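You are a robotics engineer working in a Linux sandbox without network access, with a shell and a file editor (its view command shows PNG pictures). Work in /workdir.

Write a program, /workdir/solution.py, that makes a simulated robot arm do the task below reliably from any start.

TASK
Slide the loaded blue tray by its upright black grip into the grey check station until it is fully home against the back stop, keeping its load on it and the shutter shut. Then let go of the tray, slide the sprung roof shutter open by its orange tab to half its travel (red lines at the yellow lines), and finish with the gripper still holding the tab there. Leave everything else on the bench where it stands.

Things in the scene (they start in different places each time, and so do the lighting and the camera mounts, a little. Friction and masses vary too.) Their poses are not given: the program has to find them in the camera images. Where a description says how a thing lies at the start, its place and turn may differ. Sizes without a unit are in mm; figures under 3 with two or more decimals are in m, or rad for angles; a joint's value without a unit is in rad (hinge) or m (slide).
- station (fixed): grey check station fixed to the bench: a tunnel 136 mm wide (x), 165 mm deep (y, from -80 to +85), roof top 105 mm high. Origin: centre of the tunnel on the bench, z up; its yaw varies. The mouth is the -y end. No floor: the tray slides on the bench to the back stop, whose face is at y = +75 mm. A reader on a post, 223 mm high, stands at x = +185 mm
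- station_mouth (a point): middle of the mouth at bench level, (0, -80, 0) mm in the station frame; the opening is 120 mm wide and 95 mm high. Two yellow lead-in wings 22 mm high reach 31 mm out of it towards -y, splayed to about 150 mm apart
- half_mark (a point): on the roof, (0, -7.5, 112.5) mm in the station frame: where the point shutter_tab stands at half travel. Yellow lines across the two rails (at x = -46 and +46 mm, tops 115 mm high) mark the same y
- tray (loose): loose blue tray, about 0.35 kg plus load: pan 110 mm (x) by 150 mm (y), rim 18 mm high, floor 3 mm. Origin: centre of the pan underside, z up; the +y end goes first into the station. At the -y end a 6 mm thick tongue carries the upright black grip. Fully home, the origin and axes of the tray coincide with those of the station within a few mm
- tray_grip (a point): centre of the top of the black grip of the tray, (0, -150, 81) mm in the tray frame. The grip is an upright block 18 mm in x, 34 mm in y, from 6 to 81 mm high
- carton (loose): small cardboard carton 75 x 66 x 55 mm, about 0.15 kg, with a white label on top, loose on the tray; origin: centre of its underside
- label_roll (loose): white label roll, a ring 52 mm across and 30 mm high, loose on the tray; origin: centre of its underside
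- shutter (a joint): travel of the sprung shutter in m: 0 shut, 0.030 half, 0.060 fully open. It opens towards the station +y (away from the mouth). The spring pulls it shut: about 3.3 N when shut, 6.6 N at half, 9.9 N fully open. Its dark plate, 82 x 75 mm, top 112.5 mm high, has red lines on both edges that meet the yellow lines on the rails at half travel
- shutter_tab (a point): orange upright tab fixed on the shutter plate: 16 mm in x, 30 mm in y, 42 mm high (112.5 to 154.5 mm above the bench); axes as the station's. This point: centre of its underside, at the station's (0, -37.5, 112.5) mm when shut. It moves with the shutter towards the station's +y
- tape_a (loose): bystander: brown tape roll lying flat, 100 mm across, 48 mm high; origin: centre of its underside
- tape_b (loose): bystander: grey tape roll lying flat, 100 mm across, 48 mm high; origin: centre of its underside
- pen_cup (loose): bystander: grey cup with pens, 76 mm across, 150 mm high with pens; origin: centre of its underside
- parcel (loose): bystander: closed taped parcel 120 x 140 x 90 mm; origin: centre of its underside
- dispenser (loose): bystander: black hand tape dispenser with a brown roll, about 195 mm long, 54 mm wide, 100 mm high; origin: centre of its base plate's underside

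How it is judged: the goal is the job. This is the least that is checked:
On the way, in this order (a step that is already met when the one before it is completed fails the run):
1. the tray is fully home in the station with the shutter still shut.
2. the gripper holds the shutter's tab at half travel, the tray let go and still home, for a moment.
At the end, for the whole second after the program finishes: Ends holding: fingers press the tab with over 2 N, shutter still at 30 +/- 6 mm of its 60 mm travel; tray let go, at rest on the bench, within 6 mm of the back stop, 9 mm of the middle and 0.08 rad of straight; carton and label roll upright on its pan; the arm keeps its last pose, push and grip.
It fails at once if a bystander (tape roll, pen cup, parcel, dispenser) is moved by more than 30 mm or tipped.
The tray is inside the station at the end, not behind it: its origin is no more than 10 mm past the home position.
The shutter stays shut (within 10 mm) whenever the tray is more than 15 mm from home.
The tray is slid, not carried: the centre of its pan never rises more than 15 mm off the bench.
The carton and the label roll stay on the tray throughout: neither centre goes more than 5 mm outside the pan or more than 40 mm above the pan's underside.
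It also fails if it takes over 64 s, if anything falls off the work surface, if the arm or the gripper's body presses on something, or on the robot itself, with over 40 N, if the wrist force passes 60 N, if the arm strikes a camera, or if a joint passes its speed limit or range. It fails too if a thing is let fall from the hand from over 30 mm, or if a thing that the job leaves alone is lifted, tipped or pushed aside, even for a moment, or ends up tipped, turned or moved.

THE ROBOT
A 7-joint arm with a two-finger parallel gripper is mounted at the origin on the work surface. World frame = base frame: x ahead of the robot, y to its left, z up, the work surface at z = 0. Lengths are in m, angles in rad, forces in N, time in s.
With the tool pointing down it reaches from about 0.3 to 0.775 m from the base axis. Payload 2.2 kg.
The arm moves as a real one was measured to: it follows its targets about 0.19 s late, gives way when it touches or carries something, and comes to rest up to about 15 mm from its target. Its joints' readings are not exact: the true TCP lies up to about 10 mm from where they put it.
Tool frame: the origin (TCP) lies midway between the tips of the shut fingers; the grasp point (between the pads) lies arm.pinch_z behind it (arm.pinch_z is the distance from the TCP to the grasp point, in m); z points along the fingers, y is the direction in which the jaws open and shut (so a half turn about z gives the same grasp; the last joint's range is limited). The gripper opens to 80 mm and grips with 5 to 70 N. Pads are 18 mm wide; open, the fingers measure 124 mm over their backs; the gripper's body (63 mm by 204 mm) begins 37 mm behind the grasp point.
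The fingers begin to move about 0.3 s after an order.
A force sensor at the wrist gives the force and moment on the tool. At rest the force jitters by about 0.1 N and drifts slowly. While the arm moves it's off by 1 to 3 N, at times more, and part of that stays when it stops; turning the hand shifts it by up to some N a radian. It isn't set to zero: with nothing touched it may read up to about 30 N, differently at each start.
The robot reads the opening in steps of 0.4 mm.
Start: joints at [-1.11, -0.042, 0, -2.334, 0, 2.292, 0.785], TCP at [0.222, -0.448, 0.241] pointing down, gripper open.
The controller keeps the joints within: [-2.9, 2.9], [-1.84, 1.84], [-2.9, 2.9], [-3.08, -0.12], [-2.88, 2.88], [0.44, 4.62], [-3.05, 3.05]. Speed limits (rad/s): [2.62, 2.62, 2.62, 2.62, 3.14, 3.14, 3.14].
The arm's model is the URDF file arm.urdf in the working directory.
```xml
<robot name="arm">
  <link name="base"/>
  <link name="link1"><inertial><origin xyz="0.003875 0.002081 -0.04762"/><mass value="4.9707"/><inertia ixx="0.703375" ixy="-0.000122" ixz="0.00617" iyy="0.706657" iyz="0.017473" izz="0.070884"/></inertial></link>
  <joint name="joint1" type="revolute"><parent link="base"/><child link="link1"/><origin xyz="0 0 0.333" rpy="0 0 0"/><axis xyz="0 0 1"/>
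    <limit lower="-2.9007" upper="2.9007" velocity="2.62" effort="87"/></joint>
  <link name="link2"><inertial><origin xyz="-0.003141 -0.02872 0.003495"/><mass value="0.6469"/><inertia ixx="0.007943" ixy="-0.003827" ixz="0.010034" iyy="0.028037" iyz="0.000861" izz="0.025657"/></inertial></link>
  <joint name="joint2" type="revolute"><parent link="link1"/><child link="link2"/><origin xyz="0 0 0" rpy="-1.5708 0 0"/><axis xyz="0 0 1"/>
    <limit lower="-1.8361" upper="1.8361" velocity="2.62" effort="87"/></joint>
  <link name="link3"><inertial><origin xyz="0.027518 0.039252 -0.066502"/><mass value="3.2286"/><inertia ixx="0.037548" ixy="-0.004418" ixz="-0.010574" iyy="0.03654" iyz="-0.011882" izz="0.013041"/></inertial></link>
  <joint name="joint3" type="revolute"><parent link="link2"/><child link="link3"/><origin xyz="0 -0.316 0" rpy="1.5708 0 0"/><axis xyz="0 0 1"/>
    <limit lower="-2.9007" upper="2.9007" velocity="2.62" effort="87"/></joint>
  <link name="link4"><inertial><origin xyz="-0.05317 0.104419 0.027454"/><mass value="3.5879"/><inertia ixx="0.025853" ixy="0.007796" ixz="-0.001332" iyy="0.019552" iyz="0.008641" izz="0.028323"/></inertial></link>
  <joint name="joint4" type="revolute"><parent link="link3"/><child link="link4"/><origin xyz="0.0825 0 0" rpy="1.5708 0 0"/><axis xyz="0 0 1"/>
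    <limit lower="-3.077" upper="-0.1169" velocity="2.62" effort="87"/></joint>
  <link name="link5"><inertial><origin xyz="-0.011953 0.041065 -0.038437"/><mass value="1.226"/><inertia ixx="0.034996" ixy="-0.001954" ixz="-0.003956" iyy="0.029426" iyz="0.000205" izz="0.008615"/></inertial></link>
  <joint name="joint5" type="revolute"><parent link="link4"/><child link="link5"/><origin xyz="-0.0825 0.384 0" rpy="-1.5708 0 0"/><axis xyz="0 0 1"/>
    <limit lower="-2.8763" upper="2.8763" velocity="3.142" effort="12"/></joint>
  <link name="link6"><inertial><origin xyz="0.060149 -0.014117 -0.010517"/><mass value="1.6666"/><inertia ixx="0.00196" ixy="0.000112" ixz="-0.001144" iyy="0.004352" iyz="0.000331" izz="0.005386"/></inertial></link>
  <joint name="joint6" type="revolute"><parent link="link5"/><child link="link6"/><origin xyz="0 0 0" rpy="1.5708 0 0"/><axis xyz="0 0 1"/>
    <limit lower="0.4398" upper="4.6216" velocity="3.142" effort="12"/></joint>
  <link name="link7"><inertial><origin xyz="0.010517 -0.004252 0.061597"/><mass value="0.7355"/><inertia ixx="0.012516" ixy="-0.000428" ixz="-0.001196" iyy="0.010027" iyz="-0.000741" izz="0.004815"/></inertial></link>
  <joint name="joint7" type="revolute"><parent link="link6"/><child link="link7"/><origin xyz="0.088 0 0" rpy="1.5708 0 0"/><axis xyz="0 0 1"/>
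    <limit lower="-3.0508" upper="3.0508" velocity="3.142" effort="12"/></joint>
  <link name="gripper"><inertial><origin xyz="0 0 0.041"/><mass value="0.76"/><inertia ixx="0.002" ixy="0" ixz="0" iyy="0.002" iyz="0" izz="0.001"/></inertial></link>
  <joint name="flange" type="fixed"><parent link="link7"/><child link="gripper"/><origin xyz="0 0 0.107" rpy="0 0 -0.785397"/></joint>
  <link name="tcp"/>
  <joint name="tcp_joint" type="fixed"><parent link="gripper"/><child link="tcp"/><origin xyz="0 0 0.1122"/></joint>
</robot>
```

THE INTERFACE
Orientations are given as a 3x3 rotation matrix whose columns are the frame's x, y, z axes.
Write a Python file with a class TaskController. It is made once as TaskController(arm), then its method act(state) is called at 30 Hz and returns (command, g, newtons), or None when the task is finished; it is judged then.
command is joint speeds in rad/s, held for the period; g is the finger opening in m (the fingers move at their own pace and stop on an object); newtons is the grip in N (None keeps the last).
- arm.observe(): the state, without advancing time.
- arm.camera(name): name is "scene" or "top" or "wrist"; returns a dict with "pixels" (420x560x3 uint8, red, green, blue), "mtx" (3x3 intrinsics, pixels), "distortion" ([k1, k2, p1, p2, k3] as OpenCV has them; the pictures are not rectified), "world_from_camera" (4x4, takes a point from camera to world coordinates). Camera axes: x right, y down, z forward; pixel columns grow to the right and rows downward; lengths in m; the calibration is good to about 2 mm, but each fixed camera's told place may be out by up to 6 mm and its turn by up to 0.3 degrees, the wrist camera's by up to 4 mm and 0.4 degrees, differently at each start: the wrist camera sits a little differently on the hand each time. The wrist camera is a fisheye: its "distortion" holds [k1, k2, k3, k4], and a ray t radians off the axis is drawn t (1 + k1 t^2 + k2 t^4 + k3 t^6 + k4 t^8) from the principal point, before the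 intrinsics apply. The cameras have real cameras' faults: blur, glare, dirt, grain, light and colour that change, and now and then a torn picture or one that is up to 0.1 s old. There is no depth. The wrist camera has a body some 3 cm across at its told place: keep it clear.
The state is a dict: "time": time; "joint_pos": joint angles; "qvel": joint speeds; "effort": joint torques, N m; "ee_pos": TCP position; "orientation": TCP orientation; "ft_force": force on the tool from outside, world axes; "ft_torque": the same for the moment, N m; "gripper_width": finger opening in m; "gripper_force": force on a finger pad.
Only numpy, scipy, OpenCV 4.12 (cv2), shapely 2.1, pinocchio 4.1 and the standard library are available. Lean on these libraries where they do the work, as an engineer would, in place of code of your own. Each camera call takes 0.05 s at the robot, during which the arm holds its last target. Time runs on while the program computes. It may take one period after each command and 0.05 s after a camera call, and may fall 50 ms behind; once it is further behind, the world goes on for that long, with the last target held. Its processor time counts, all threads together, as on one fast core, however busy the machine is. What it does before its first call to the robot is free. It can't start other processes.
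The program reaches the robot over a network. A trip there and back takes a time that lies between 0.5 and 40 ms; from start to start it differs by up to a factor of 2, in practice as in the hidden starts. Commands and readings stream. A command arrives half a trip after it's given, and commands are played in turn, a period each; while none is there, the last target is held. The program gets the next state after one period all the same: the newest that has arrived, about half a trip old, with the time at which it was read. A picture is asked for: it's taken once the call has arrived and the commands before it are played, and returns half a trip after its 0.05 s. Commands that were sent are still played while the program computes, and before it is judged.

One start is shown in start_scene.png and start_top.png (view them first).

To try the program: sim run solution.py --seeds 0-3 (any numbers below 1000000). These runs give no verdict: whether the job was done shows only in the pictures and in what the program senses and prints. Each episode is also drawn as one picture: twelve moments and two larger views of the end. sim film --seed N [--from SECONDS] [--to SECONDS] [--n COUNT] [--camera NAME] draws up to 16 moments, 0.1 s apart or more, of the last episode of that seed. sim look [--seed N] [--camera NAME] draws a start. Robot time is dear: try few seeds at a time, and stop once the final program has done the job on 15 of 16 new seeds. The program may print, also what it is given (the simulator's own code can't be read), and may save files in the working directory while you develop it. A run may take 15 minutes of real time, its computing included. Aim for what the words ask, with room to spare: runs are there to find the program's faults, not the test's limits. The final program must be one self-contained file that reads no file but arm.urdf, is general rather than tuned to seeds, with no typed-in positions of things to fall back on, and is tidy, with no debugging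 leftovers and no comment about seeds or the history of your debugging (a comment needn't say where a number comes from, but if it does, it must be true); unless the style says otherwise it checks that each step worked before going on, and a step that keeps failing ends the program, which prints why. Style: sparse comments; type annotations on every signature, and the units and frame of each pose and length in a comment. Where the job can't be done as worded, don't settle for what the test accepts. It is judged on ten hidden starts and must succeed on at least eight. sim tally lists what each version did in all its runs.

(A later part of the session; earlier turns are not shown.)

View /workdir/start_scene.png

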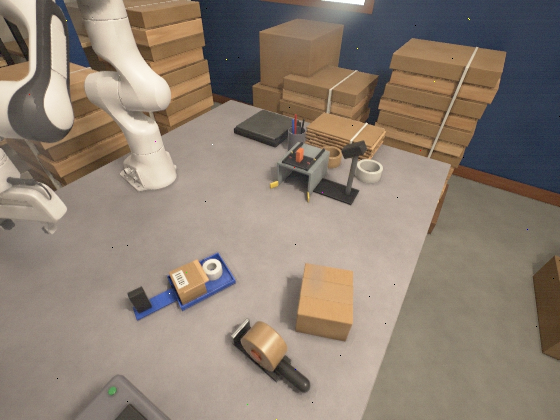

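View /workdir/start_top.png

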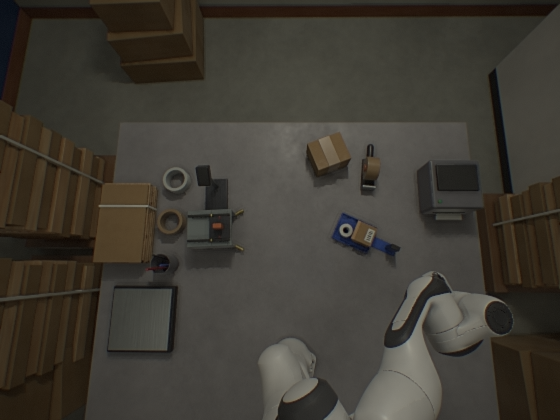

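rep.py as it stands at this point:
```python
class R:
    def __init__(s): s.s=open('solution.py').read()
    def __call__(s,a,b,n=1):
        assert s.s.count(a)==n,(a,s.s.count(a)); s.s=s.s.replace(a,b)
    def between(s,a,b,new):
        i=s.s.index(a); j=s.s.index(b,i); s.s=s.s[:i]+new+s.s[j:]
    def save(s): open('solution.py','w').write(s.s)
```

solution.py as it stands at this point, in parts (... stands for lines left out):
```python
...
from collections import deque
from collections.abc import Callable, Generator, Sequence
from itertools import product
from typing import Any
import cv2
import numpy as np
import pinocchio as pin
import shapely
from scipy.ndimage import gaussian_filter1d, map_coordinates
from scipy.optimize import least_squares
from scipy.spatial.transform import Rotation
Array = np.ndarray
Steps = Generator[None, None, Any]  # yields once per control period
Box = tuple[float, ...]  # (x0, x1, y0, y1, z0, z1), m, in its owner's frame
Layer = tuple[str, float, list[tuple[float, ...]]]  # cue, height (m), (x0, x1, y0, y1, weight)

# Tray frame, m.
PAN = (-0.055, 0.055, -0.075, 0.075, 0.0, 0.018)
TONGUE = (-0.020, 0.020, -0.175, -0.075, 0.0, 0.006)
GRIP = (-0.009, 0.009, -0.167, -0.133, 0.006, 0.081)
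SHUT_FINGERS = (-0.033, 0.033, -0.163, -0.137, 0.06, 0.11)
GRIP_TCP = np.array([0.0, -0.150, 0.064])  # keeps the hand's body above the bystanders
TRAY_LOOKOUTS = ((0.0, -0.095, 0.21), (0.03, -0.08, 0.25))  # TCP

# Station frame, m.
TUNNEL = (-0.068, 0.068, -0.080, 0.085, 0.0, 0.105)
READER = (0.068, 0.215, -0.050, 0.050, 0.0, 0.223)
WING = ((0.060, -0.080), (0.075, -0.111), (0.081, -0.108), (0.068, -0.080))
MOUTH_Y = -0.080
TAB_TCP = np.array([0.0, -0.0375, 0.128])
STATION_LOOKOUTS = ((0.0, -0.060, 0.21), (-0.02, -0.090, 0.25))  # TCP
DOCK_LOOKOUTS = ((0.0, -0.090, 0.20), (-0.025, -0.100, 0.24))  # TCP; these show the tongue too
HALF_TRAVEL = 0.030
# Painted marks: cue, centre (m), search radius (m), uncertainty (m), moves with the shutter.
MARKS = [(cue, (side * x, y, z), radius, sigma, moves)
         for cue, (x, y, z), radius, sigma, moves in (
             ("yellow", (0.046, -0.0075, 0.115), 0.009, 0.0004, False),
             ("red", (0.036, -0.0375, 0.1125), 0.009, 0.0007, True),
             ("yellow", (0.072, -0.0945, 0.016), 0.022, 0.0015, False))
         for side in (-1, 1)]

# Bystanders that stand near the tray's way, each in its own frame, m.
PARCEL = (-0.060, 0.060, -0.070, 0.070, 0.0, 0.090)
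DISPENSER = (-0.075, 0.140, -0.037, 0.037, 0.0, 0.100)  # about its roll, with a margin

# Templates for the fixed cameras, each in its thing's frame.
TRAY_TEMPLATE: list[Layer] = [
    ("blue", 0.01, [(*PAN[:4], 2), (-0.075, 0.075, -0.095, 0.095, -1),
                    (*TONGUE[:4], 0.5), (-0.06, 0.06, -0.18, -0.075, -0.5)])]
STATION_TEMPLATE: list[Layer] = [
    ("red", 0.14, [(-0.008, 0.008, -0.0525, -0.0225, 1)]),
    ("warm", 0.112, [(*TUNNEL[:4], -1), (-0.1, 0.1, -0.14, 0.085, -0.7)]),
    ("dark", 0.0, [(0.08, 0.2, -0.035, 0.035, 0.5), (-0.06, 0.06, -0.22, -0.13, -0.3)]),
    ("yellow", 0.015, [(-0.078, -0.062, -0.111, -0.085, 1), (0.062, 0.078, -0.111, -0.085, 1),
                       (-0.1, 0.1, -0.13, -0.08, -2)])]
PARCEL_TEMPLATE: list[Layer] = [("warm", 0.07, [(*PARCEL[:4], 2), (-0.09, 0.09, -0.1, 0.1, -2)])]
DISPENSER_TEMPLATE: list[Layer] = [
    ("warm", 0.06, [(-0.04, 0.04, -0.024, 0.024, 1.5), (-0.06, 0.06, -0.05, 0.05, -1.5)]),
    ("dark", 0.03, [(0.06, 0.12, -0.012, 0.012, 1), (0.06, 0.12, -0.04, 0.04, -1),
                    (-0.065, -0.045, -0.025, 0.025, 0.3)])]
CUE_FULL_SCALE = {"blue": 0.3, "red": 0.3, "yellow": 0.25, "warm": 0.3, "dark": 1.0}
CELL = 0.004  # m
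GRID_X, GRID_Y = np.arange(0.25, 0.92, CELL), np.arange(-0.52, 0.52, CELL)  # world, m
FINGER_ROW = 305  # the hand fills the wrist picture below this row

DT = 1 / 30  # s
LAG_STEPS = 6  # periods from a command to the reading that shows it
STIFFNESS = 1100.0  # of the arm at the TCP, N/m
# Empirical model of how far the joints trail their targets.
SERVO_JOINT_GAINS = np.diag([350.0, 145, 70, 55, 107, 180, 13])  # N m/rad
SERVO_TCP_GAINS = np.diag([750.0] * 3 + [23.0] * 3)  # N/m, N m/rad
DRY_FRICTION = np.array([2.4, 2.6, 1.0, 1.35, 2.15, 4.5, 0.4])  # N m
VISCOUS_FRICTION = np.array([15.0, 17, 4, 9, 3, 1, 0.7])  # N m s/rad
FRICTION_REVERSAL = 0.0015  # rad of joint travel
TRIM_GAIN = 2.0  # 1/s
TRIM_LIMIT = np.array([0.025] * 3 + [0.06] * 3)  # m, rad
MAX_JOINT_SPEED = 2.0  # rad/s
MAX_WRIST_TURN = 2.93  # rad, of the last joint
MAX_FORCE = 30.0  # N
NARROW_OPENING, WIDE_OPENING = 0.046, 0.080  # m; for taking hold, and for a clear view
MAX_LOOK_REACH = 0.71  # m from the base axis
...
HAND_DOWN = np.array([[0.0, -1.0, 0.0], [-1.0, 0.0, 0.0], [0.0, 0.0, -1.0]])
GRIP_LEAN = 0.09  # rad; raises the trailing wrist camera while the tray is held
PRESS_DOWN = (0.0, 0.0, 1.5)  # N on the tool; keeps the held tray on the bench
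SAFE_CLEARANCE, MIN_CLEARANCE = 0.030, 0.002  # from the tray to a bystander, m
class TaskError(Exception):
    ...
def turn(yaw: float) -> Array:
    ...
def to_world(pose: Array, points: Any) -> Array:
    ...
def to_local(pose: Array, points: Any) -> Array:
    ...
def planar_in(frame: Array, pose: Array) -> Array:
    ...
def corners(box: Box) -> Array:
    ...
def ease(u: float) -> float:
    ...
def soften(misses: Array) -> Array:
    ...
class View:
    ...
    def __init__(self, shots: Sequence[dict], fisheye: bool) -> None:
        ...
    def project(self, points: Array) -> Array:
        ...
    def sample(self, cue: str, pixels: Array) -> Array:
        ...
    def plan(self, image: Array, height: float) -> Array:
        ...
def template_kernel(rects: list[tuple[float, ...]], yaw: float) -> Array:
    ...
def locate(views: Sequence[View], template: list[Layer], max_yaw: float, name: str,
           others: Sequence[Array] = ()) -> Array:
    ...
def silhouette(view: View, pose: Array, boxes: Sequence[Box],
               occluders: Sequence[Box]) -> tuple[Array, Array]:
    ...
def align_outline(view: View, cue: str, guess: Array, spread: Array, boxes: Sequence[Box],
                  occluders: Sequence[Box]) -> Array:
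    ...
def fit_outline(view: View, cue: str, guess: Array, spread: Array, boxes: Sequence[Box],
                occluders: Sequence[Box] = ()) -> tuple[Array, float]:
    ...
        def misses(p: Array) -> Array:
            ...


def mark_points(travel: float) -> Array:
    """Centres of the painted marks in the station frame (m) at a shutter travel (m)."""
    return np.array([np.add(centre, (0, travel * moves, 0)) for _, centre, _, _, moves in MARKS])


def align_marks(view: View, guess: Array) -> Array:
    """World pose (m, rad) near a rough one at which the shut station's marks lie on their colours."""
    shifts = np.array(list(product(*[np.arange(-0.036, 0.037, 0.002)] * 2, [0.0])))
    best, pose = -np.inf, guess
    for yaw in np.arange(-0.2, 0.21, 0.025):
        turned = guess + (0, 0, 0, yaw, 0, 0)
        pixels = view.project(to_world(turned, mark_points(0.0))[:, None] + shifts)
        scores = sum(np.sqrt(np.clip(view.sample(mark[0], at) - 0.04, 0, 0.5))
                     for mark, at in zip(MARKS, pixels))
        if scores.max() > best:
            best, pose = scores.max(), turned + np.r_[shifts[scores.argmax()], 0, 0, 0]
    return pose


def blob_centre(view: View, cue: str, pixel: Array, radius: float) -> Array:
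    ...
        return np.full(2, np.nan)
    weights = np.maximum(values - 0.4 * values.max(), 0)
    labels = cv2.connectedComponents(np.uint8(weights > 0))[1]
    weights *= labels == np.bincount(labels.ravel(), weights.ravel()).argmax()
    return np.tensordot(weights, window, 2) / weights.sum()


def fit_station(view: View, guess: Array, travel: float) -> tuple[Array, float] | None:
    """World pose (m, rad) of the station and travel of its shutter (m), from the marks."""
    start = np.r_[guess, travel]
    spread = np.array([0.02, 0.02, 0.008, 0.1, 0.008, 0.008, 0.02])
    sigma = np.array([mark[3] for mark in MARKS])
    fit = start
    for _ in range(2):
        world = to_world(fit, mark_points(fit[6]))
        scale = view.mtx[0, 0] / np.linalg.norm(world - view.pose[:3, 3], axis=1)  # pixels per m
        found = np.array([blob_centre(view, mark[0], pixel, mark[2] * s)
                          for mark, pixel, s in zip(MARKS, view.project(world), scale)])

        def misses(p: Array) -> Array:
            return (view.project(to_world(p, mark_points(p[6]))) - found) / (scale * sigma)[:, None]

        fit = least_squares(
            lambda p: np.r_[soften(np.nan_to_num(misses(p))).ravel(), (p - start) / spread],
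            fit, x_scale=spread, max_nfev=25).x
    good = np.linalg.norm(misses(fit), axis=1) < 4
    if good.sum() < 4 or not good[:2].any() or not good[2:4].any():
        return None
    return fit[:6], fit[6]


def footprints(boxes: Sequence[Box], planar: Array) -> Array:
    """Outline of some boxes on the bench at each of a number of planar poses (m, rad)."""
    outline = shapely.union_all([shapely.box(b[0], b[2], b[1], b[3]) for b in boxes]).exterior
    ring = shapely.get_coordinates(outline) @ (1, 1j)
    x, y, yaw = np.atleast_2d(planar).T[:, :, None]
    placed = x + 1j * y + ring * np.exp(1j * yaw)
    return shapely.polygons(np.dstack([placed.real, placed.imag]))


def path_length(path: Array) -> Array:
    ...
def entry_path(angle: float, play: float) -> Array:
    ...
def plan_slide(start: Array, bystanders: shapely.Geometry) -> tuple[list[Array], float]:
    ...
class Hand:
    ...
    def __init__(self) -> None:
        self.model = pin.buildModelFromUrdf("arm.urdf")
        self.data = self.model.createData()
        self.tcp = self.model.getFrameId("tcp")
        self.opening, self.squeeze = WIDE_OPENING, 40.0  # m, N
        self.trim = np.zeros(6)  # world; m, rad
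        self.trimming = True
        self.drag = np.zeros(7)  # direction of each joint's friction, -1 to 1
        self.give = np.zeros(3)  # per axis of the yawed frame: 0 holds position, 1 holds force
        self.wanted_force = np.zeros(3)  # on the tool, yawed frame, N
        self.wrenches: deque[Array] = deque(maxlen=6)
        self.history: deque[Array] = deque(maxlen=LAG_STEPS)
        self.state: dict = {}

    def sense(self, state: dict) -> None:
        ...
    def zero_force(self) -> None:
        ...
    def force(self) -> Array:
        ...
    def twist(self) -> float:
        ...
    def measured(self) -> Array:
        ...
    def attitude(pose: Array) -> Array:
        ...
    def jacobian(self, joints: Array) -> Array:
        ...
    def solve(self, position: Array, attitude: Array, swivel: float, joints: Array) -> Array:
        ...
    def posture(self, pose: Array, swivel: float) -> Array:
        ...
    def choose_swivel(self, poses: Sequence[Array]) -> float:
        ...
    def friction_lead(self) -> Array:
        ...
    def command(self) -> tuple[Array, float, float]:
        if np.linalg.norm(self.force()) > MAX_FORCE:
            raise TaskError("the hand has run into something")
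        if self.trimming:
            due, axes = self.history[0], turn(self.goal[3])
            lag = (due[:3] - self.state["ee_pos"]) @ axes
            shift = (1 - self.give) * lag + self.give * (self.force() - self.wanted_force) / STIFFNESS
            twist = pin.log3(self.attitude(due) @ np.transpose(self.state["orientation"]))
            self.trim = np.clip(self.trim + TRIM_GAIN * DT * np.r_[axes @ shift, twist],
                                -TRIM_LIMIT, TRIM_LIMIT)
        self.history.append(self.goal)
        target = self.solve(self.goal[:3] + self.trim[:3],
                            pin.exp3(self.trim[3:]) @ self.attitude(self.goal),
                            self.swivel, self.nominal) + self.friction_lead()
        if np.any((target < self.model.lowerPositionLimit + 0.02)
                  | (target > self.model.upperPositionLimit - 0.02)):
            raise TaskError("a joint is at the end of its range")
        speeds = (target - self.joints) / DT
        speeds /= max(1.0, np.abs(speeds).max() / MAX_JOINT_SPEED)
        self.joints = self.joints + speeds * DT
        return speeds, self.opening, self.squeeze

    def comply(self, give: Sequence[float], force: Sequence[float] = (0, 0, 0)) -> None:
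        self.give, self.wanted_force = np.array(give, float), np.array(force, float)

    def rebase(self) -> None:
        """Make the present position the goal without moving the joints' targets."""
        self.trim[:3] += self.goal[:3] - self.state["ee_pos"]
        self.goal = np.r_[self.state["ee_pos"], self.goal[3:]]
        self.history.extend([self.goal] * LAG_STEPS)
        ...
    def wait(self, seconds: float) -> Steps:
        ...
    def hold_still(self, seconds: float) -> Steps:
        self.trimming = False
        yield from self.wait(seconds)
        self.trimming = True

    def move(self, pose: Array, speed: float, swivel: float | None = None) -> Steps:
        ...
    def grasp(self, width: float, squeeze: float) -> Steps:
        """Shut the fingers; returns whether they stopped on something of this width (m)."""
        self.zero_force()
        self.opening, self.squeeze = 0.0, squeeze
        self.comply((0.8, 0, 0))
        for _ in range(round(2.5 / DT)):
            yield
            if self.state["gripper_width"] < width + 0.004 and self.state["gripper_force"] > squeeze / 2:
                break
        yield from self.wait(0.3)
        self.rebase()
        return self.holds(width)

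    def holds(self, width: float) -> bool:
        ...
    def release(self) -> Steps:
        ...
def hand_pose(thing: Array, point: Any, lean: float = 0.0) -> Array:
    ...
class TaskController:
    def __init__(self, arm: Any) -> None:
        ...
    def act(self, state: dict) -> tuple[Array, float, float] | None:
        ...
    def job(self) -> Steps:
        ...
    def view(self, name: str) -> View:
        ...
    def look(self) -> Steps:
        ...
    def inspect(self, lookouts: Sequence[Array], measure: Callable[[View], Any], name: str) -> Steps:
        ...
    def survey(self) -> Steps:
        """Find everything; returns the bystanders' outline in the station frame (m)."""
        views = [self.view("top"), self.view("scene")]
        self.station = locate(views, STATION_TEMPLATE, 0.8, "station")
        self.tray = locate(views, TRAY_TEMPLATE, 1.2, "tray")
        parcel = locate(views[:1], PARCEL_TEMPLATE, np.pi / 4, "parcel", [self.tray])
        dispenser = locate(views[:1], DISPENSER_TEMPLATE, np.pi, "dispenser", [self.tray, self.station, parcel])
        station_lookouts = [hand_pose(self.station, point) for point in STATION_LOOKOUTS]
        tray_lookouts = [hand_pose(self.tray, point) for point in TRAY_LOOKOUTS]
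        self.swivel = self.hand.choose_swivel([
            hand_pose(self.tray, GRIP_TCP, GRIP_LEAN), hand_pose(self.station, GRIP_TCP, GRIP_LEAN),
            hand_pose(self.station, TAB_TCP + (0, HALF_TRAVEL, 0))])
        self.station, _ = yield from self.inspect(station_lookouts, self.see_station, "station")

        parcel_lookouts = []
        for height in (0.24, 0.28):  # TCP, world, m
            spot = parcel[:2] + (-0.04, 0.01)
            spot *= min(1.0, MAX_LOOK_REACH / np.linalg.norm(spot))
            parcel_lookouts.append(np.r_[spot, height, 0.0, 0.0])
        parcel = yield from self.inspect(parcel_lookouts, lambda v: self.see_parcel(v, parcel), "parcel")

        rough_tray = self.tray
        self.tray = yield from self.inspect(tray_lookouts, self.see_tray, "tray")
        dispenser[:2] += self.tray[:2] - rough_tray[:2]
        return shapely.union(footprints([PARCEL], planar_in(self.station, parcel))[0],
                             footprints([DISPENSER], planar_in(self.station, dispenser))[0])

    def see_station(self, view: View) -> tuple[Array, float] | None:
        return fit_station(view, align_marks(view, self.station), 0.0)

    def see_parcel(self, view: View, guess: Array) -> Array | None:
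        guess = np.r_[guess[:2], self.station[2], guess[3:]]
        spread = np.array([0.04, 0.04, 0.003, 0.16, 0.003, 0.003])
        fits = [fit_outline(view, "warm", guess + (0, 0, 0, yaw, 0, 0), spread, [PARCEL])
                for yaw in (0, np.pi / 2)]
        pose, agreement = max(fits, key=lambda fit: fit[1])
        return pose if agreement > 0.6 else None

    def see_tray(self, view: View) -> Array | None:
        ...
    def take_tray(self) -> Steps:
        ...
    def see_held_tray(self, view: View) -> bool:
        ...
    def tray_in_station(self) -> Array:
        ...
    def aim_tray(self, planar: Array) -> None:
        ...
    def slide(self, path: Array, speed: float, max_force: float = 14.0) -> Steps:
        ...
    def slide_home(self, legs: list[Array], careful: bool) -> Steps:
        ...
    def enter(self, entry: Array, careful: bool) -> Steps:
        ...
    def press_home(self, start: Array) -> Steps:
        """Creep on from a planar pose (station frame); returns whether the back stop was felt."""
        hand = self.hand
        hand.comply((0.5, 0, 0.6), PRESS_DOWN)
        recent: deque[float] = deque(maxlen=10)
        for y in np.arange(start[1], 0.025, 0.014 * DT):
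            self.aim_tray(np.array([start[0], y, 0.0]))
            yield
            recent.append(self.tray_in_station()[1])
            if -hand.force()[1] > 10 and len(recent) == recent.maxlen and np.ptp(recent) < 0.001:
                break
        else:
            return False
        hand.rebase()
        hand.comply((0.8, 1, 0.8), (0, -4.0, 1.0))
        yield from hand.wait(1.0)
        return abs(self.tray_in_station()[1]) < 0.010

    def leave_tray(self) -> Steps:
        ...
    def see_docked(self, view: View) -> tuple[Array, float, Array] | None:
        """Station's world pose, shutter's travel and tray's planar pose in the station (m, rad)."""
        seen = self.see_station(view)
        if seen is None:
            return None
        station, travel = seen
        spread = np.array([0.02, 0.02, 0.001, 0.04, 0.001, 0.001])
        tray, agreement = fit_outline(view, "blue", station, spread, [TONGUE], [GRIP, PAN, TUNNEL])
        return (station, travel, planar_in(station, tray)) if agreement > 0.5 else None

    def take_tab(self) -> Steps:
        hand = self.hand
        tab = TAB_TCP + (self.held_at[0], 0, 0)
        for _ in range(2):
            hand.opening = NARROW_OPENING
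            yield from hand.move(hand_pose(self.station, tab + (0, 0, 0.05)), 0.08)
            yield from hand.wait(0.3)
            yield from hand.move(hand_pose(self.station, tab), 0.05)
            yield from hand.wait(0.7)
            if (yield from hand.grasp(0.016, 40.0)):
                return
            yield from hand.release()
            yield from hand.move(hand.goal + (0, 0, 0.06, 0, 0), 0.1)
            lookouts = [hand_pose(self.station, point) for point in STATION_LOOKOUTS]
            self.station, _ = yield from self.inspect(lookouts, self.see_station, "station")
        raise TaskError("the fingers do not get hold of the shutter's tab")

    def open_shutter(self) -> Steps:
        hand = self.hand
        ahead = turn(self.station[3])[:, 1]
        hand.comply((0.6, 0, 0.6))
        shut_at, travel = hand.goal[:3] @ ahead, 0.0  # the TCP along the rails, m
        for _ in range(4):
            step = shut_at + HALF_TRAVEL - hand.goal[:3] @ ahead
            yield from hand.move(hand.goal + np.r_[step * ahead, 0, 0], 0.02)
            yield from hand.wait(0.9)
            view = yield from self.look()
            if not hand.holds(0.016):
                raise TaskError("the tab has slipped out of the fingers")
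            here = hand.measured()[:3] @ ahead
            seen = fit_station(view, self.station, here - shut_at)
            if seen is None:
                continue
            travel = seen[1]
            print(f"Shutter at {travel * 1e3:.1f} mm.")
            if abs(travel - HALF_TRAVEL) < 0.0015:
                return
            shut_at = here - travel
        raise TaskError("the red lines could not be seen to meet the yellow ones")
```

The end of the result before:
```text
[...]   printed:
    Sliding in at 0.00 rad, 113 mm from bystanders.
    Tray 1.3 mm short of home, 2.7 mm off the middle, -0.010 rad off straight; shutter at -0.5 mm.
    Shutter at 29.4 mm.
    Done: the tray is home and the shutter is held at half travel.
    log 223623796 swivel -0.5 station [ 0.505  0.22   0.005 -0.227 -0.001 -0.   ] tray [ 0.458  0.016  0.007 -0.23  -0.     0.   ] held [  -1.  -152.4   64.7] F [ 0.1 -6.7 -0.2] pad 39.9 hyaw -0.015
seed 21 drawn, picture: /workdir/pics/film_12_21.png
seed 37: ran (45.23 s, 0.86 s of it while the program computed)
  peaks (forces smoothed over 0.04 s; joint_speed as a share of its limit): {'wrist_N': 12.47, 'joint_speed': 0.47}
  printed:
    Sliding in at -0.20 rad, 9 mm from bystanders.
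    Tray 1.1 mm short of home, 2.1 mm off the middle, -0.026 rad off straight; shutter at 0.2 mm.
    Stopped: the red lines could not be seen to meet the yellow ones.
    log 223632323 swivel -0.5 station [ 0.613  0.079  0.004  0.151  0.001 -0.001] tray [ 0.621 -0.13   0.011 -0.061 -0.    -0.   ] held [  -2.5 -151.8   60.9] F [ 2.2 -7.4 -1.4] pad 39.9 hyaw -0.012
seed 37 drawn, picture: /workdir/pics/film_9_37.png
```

```bash
cd /workdir; python3 v7.py 223632323
```

View /workdir/m.png

View /workdir/m2.png

View /workdir/pics/film_9_37.png

```text
fit_station (array([ 0.6136,  0.0796,  0.0041,  0.1455, -0.0007, -0.0007]), np.float64(0.00014583180983298956))
fit_outline (array([ 0.7572, -0.155 ,  0.0053,  0.1906,  0.0044,  0.002 ]), np.float64(0.9814814814814815))
fit_outline (array([ 0.7691, -0.1629,  0.0038,  1.7675, -0.0006,  0.0038]), np.float64(0.45454545454545453))
fit_outline (array([ 0.5803, -0.1823,  0.0094, -0.0261, -0.0001, -0.0003]), np.float64(0.8144329896907216))
plan_slide (array([-0.0249, -0.2085, -0.2   ]), np.float64(0.008922020853671504))
fit_outline (array([ 0.5818, -0.1808,  0.01  , -0.0074, -0.    , -0.0001]), np.float64(0.9473684210526315))
plan_slide (array([-0.0249, -0.2085, -0.2   ]), np.float64(0.008922020853671504))
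fit_outline (array([ 0.6211, -0.1298,  0.0115, -0.0611, -0.0001, -0.0002]), np.float64(0.8947368421052632))
fit_station None
fit_station (array([ 0.6129,  0.0788,  0.0035,  0.1507,  0.0007, -0.0014]), np.float64(0.00017477489167704762))
fit_outline (array([ 0.6151,  0.0781,  0.0039,  0.1243,  0.0007, -0.0015]), np.float64(1.0))
fit_station None
fit_station None
fit_station None
fit_station None
```

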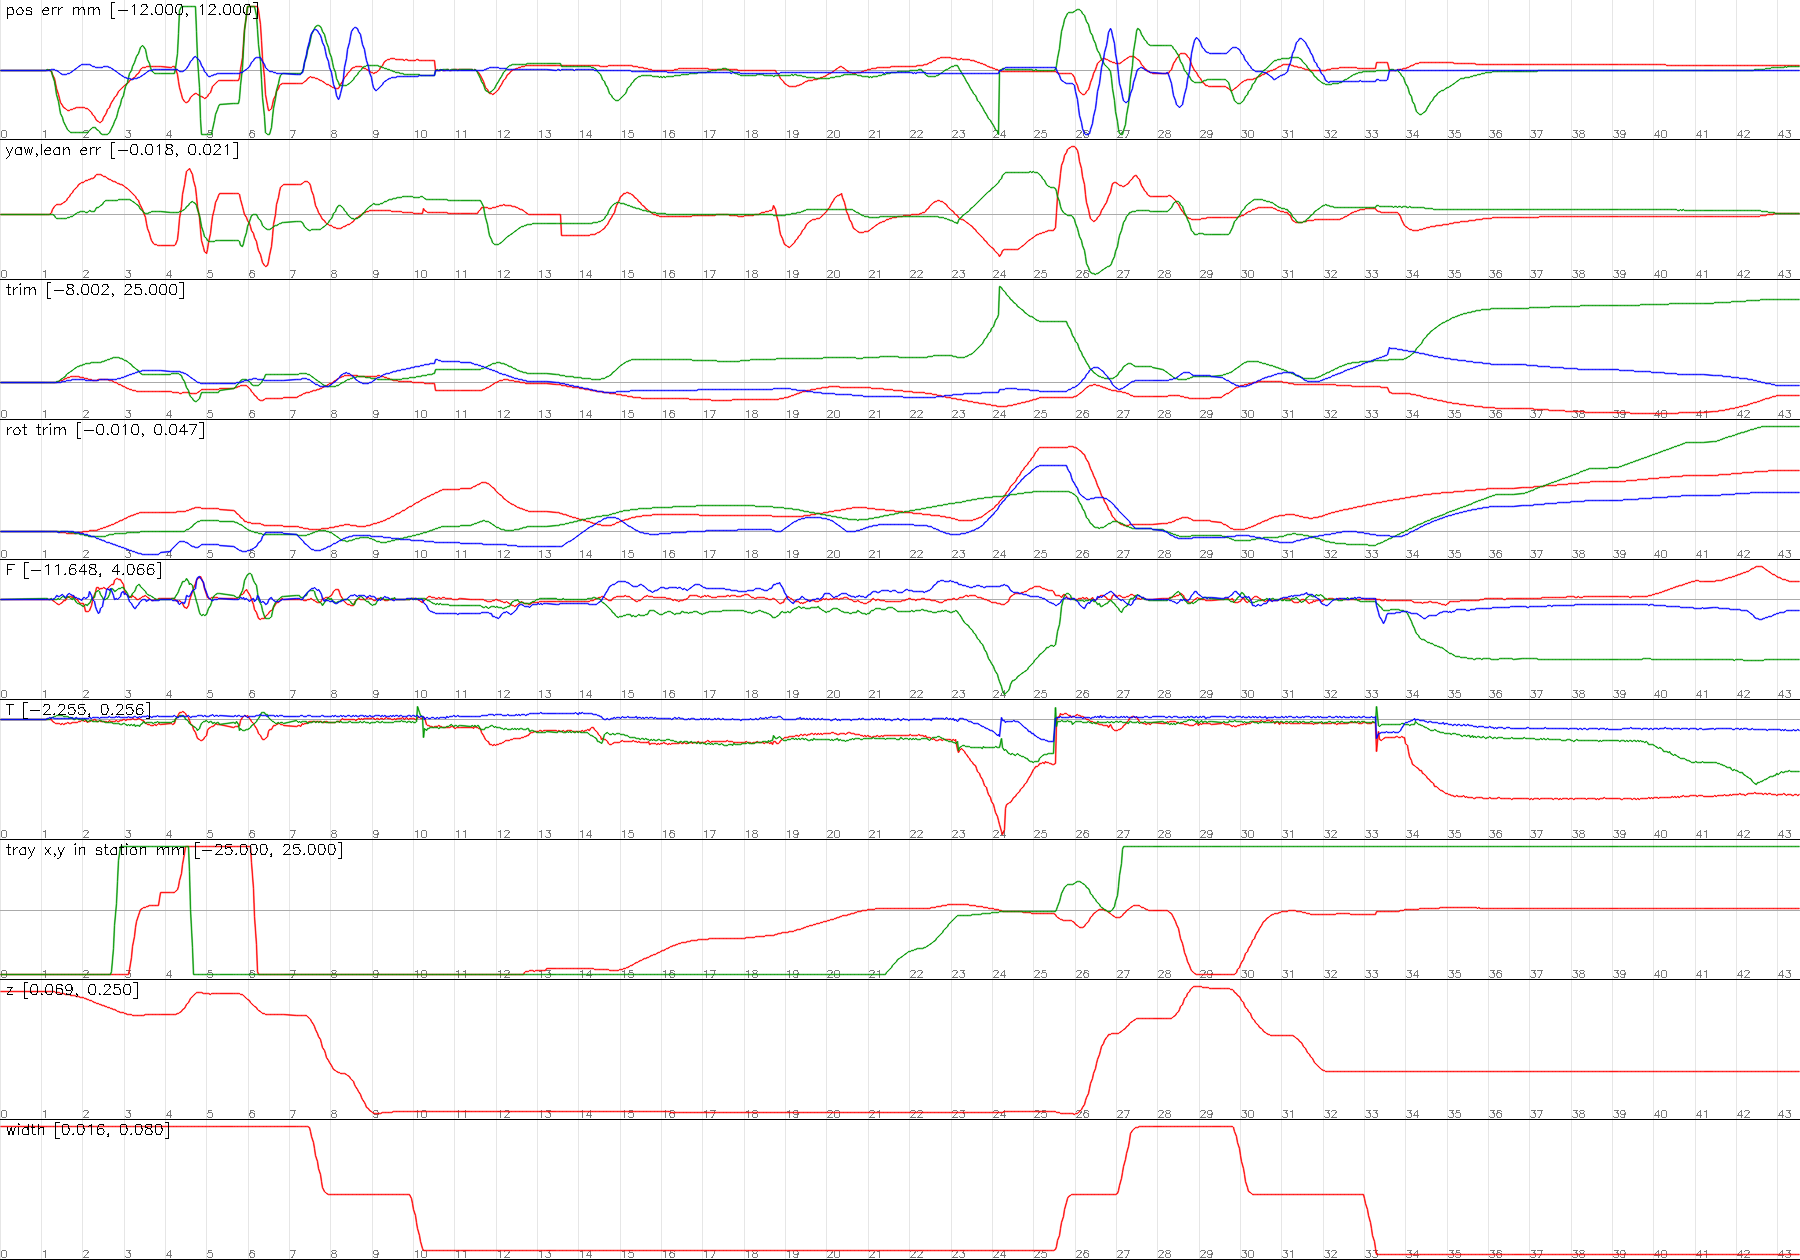

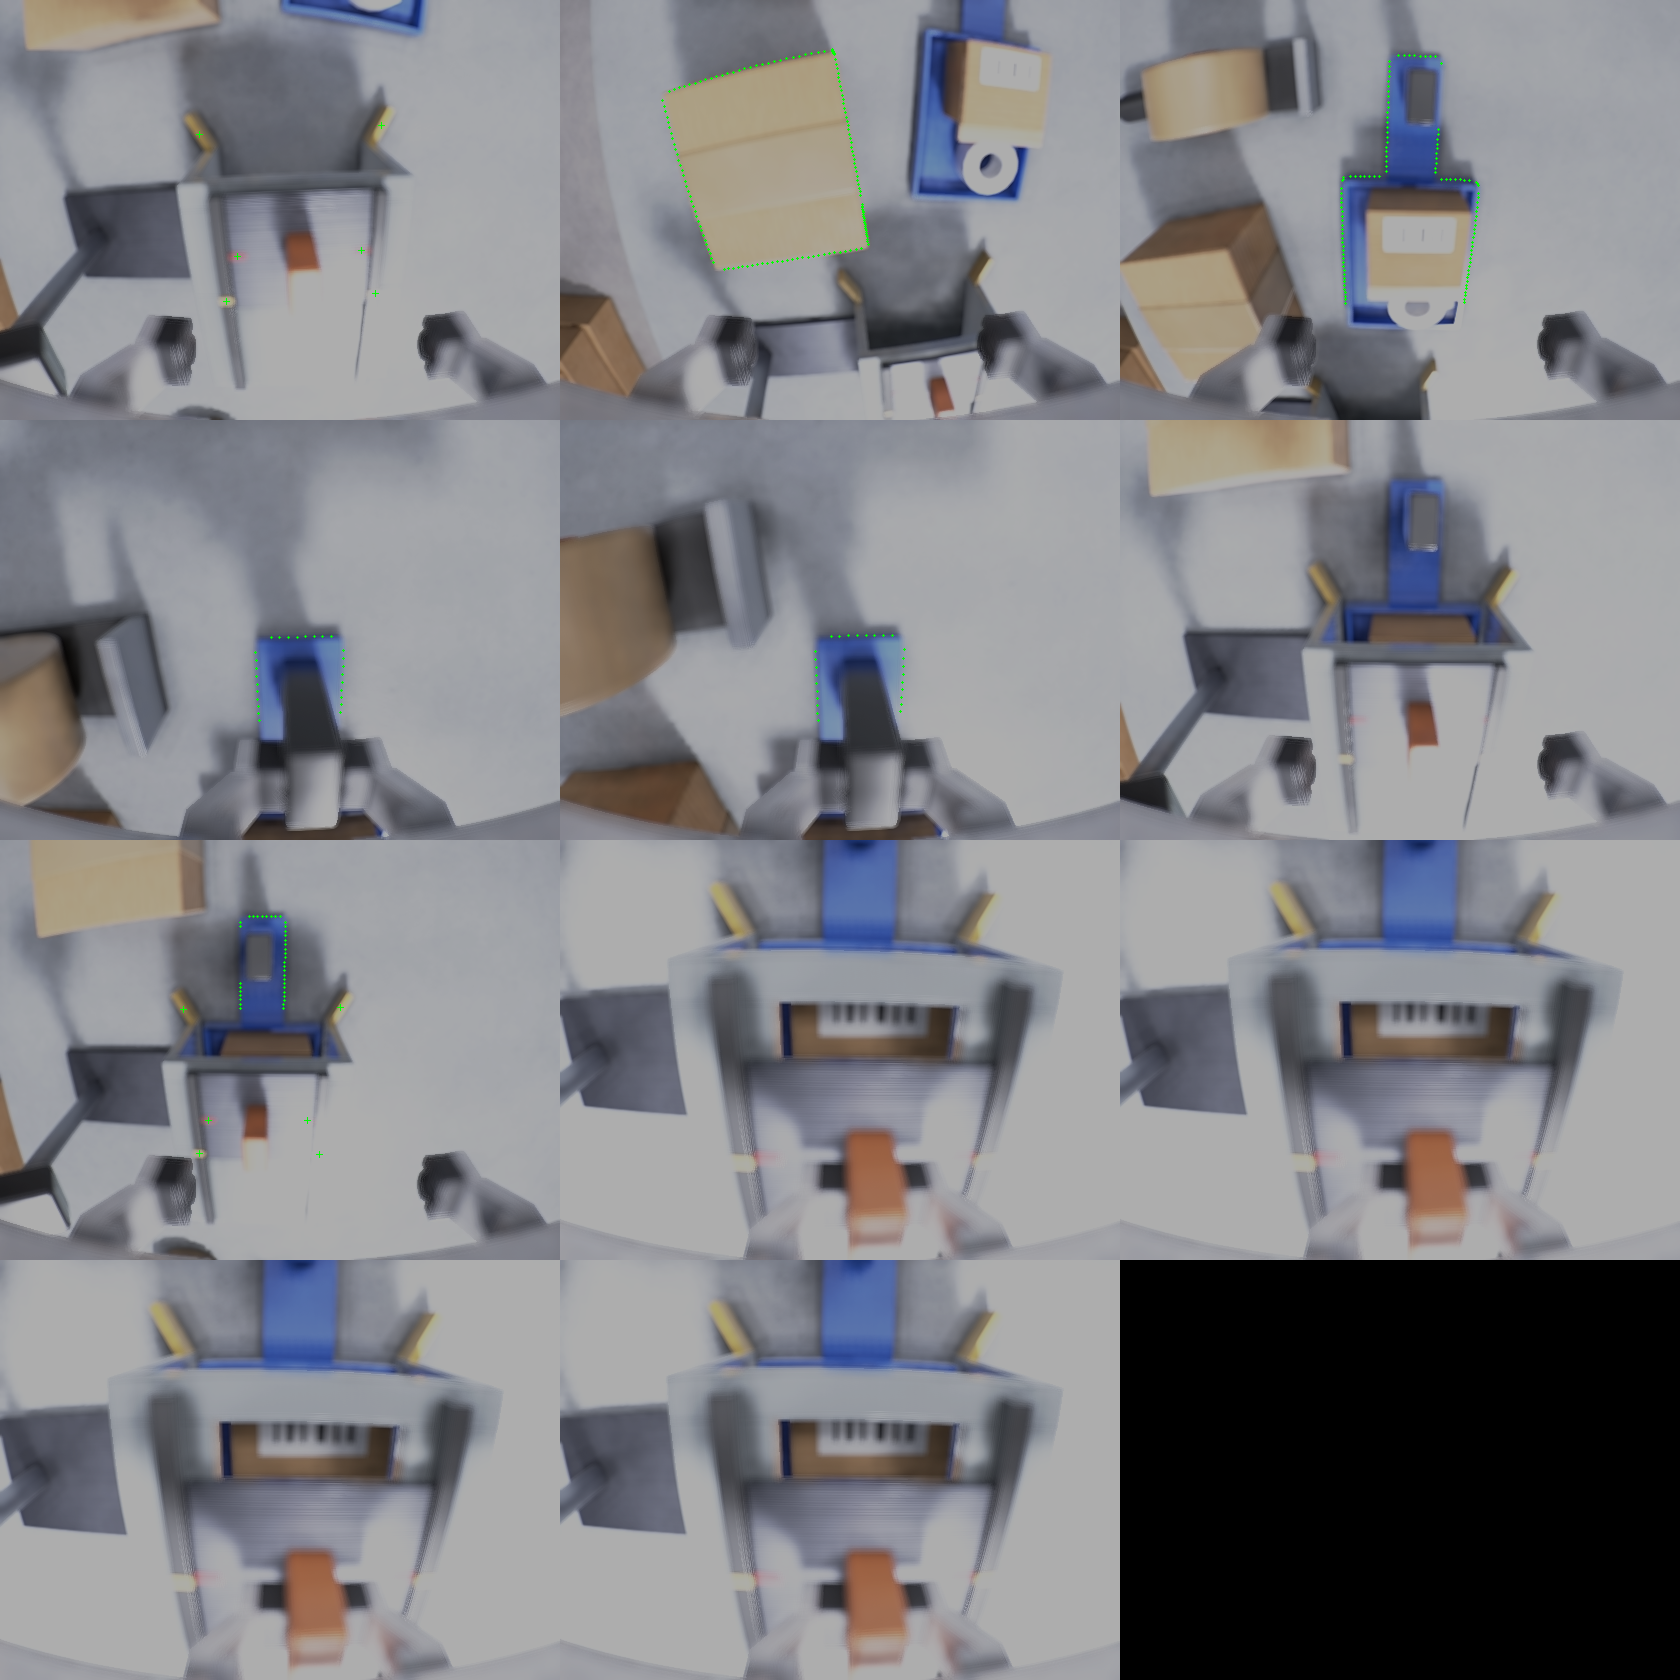

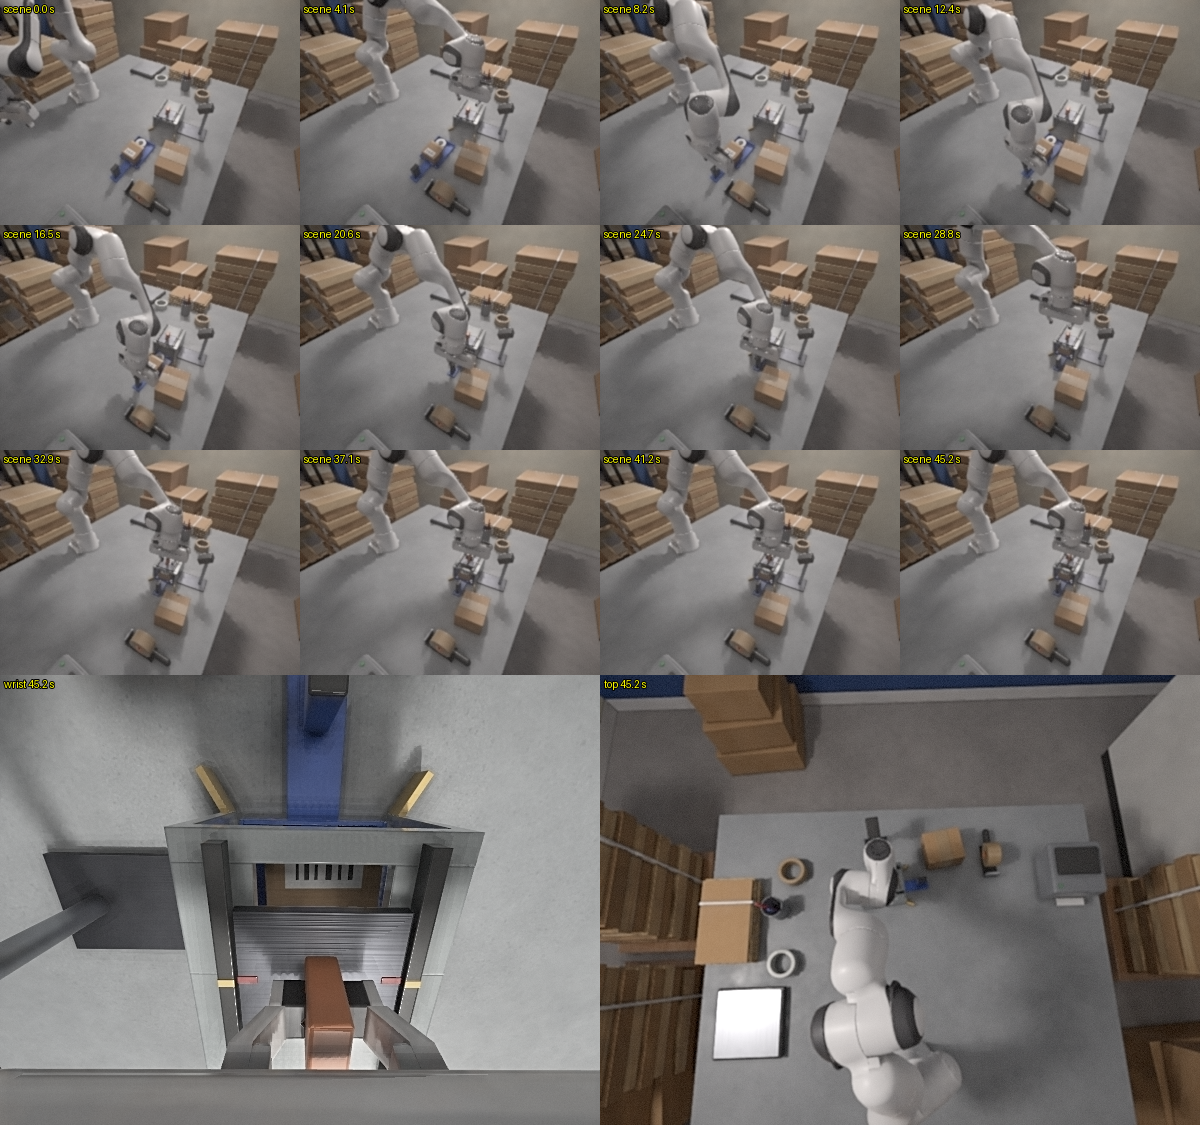

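```bash
cd /workdir; python3 - <<'E'
from rep import R
rep=R()
rep('''STATION_LOOKOUTS = ((0.0, -0.060, 0.21), (-0.02, -0.090, 0.25))  # TCP
''','''# TCP. They differ enough for glare on the roof to fall on different marks.
STATION_LOOKOUTS = ((0.0, -0.060, 0.21), (-0.04, 0.0, 0.26), (0.05, -0.040, 0.28))
''')
rep('''         for side in (-1, 1)]
''','''         for side in (-1, 1)]
YELLOW_LINES, RED_LINES, WINGS = slice(0, 2), slice(2, 4), slice(4, 6)  # of MARKS
''')
rep.between('def fit_station','def footprints','''def fit_station(views: Sequence[View], guess: Array, travel: float,
                spread: Sequence[float]) -> tuple[Array, float, Array]:
    """World pose (m, rad) of the station, travel of its shutter (m), and which marks were found.

    `spread` is how far each part of the guessed pose may be out.
    """
    start, spreads = np.r_[guess, travel], np.r_[spread, 0.02]
    sigma = np.array([mark[3] for mark in MARKS])[:, None] * (1.5, 1)  # glare eats the marks' ends

    def pixels(p: Array) -> Array:
        return np.array([view.project(to_world(p, mark_points(p[6]))) for view in views])

    fit = start
    for _ in range(3):
        world = to_world(fit, mark_points(fit[6]))
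        scales = np.array([view.mtx[0, 0] / np.linalg.norm(world - view.pose[:3, 3], axis=1)
                           for view in views])  # pixels per m
        found = np.array([[blob_centre(view, mark[0], pixel, mark[2] * s)
                           for mark, pixel, s in zip(MARKS, expected, scale)]
                          for view, expected, scale in zip(views, pixels(fit), scales)])

        def misses(p: Array) -> Array:
            return (pixels(p) - found) / scales[..., None] / sigma

        fit = least_squares(
            lambda p: np.r_[soften(np.nan_to_num(misses(p))).ravel(), (p - start) / spreads],
            fit, x_scale=spreads, max_nfev=25).x
    return fit[:6], fit[6], np.any(np.linalg.norm(misses(fit), axis=2) < 4, axis=0)


''')
rep('''DT = 1 / 30''','''# How far a world pose of the station may be out; m, rad.
ROUGHLY_KNOWN = (0.02, 0.02, 0.008, 0.1, 0.008, 0.008)
WELL_KNOWN = (0.003, 0.003, 0.002, 0.006, 0.006, 0.006)

DT = 1 / 30''')
rep('''        station_lookouts = [hand_pose(self.station, point) for point in STATION_LOOKOUTS]
''','')
rep('''        self.station, _ = yield from self.inspect(station_lookouts, self.see_station, "station")
''','''        yield from self.measure_station()
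''')
rep.between('    def see_station','    def see_parcel','''    def measure_station(self) -> Steps:
        """Refine the station's pose, pooling views until enough of its marks have shown."""
        views: list[View] = []

        def measure(view: View) -> Array | None:
            views.append(view)
            pose, _, found = fit_station(views, align_marks(views, self.station), 0.0, ROUGHLY_KNOWN)
            pairs = sum(found[pair].all() for pair in (YELLOW_LINES, RED_LINES, WINGS))
            last_chance = len(views) == len(STATION_LOOKOUTS) and pairs >= 1 and found.sum() >= 3
            return pose if found.sum() >= 5 or last_chance else None

        lookouts = [hand_pose(self.station, point) for point in STATION_LOOKOUTS]
        self.station = yield from self.inspect(lookouts, measure, "station")

''')
rep('def align_marks(view: View,','def align_marks(views: Sequence[View],')
rep('''        pixels = view.project(to_world(turned, mark_points(0.0))[:, None] + shifts)
        scores = sum(np.sqrt(np.clip(view.sample(mark[0], at) - 0.04, 0, 0.5))
                     for mark, at in zip(MARKS, pixels))''','''        world = to_world(turned, mark_points(0.0))[:, None] + shifts
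        scores = sum(np.sqrt(np.clip(view.sample(mark[0], pixels) - 0.04, 0, 0.5))
                     for view in views for mark, pixels in zip(MARKS, view.project(world)))''')
rep('''        seen = self.see_station(view)
        if seen is None:
            return None
        station, travel = seen
''','''        station, travel, found = fit_station([view], self.station, 0.0, WELL_KNOWN)
        if not (found[WINGS].all() or found[YELLOW_LINES].all() or found.sum() >= 3):
            return None
''')
rep('''            lookouts = [hand_pose(self.station, point) for point in STATION_LOOKOUTS]
            self.station, _ = yield from self.inspect(lookouts, self.see_station, "station")
''','''            yield from self.measure_station()
''')
i=rep.s.index('    def open_shutter')
rep.s=rep.s[:i]+'''    def open_shutter(self) -> Steps:
        """Push to half travel, judged by the painted lines or, under glare, by the hand's travel."""
        hand = self.hand
        ahead = turn(self.station[3])[:, 1]
        hand.comply((0.6, 0, 0.6), square=False)
        shut_at = hand.goal[:3] @ ahead  # the TCP along the rails, m
        for _ in range(4):
            step = shut_at + HALF_TRAVEL - hand.goal[:3] @ ahead
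            yield from hand.move(hand.goal + np.r_[step * ahead, 0, 0], 0.02)
            yield from hand.wait(0.9)
            view = yield from self.look()
            pull = -hand.force()[1]
            if not hand.holds(TAB_WIDTH) or not 3.0 < pull < 12.0:
                raise TaskError(f"the tab has slipped or stuck: the shutter pulls with {pull:.1f} N")
            here = hand.measured()[:3] @ ahead
            _, travel, found = fit_station([view], self.station, here - shut_at, WELL_KNOWN)
            lines_show = found[YELLOW_LINES].any() and found[RED_LINES].any()
            if not lines_show:
                travel = here - shut_at
            print(f"Shutter at {travel * 1e3:.1f} mm by the {'lines' if lines_show else 'hand'}, "
                  f"pulling {pull:.1f} N.")
            if abs(travel - HALF_TRAVEL) < 0.0015:
                return
            shut_at = here - travel
        raise TaskError("the shutter does not settle at half travel")
'''
rep('hand.grasp(0.016, 40.0)','hand.grasp(TAB_WIDTH, 40.0)')
rep('HALF_TRAVEL = 0.030','TAB_WIDTH, HALF_TRAVEL = 0.016, 0.030')
rep('''    def comply(self, give: Sequence[float], force: Sequence[float] = (0, 0, 0)) -> None:
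        self.give, self.wanted_force = np.array(give, float), np.array(force, float)
''','''    def comply(self, give: Sequence[float], force: Sequence[float] = (0, 0, 0),
               square: bool = True) -> None:
        """Set what the trim follows; without `square` it leaves the hand's attitude alone."""
        self.give, self.wanted_force = np.array(give, float), np.array(force, float)
        self.square = square
''')
rep('''        self.trimming = True
        self.drag''','''        self.trimming = self.square = True
        self.drag''')
rep('np.r_[axes @ shift, twist]','np.r_[axes @ shift, twist * self.square]')
rep('self.comply((0.8, 0, 0))','self.comply((0.8, 0, 0), square=False)')
rep('hand.comply((0.5, 0, 0.6), PRESS_DOWN)','hand.comply((0.5, 0, 0.6), PRESS_DOWN, square=False)')
rep('hand.comply((0.8, 1, 0.8), (0, -4.0, 1.0))','hand.comply((0.8, 1, 0.8), (0, -4.0, 1.0), square=False)')
rep('SHUT_FINGERS = (-0.033, 0.033,','SHUT_FINGERS = (-0.031, 0.031,')
rep.save()
E
cat > t9.py <<'E'
import pickle,glob,cv2,numpy as np
from solution import *
np.set_printoptions(precision=4,suppress=True,linewidth=170)
for f in sorted(glob.glob('data/r_*')):
    log,shots,notes=pickle.load(open(f,'rb'))
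    W=[s for s in shots if s[0]=='wrist']; vs=[View([w[1] for w in W[i:i+3]],True) for i in range(0,len(W)-2,3)]
    fx=[View([s[1] for s in shots[i:i+3]],False) for i in (0,3)]
    st=locate(fx,STATION_TEMPLATE,.8,''); r=fit_station(vs[:1],align_marks(vs[:1],st),0,ROUGHLY_KNOWN); print(f,'\n',r[0],round(r[1],4),r[2]*1)
    for v,w in zip(vs[4:],W[12::3]):
        if w[2]['gripper_force']>1 and w[2]['ee_pos'][2]<.1: continue
        q=fit_station([v],r[0],.03*(w[2]['gripper_force']>1),WELL_KNOWN); print(' ',q[0],round(q[1],4),q[2]*1)
E
python3 t9.py
```

```text
data/r_223343003.pkl 
 [ 0.6164  0.2682  0.0074  0.2896 -0.0025 -0.0016] -0.0002 [1 1 1 1 1 1]
  [ 0.6161  0.2676  0.0074  0.2904 -0.0043 -0.0022] -0.0001 [1 1 1 1 1 1]
  [ 0.6165  0.2694  0.0076  0.2901 -0.0042 -0.0035] 0.029 [1 1 1 1 1 1]
data/r_223344378.pkl 
 [ 0.5012  0.2538  0.0078 -0.2346 -0.0006 -0.0024] 0.0001 [1 1 1 1 1 1]
  [ 0.5004  0.2537  0.0077 -0.2341 -0.0025 -0.0038] -0.0001 [1 1 1 1 1 1]
  [ 0.5013  0.2548  0.0072 -0.2339 -0.0021 -0.0047] 0.0299 [1 1 1 1 1 1]
data/r_223539637.pkl 
 [ 0.5009  0.2541  0.0073 -0.2379 -0.0012 -0.0027] 0.0002 [1 1 1 1 1 1]
  [ 0.5006  0.2538  0.0075 -0.2366 -0.0038 -0.004 ] -0.0001 [1 1 1 1 1 1]
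  [ 0.5013  0.2547  0.0071 -0.2359 -0.0032 -0.0052] 0.0296 [1 1 1 1 1 1]
data/r_223553400.pkl 
 [ 0.6354  0.0762  0.0058  0.2157 -0.002  -0.004 ] -0.0003 [1 1 1 1 1 1]
data/r_223622273.pkl 
 [ 0.5884  0.1314  0.0039 -0.0958 -0.0022 -0.0022] -0.0005 [1 1 1 1 1 1]
  [ 0.5881  0.1311  0.0041 -0.0951 -0.004  -0.0035] -0.0004 [1 1 1 1 1 1]
  [ 0.5887  0.1319  0.0048 -0.094  -0.0041 -0.002 ] 0.0294 [1 1 1 1 1 1]
data/r_223622705.pkl 
 [ 0.5119  0.1614  0.0034 -0.0066 -0.0019 -0.0017] -0.0004 [1 1 1 1 1 1]
  [ 0.5117  0.1612  0.0037 -0.0066 -0.0029 -0.0027] -0.0003 [1 1 1 1 1 1]
  [ 0.5125  0.1615  0.0048 -0.0048 -0.003  -0.0024] 0.0296 [1 1 1 1 1 1]
data/r_223623796.pkl 
 [ 0.5058  0.22    0.0046 -0.2307 -0.0009  0.0004] -0.0004 [1 1 1 1 1 1]
  [ 0.5053  0.22    0.0047 -0.2294 -0.0018 -0.    ] -0.0004 [1 1 1 1 1 1]
  [ 0.5061  0.2194  0.0058 -0.2296 -0.0025 -0.002 ] 0.0295 [1 1 1 1 1 1]
data/r_223632323.pkl 
 [ 0.6136  0.0794  0.0044  0.1439 -0.0005 -0.0003] 0.0001 [0 1 1 1 1 1]
  [ 0.6133  0.0795  0.0041  0.144  -0.0005  0.0001] 0.0001 [0 1 0 1 1 1]
  [ 0.6131  0.0787  0.0041  0.1448 -0.0009 -0.0005] 0.0003 [0 1 0 1 1 1]
  [ 0.6144  0.0822  0.0034  0.1436 -0.0021 -0.0012] 0.0287 [0 1 0 0 1 1]
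  [ 0.6139  0.0819  0.0039  0.1429 -0.0015 -0.0011] 0.0287 [0 1 0 0 1 1]
  [ 0.6138  0.0819  0.0039  0.1425 -0.0014 -0.0012] 0.0287 [0 1 0 0 1 1]
  [ 0.6143  0.0821  0.0034  0.1441 -0.0025 -0.0011] 0.0296 [0 1 0 0 1 1]
```

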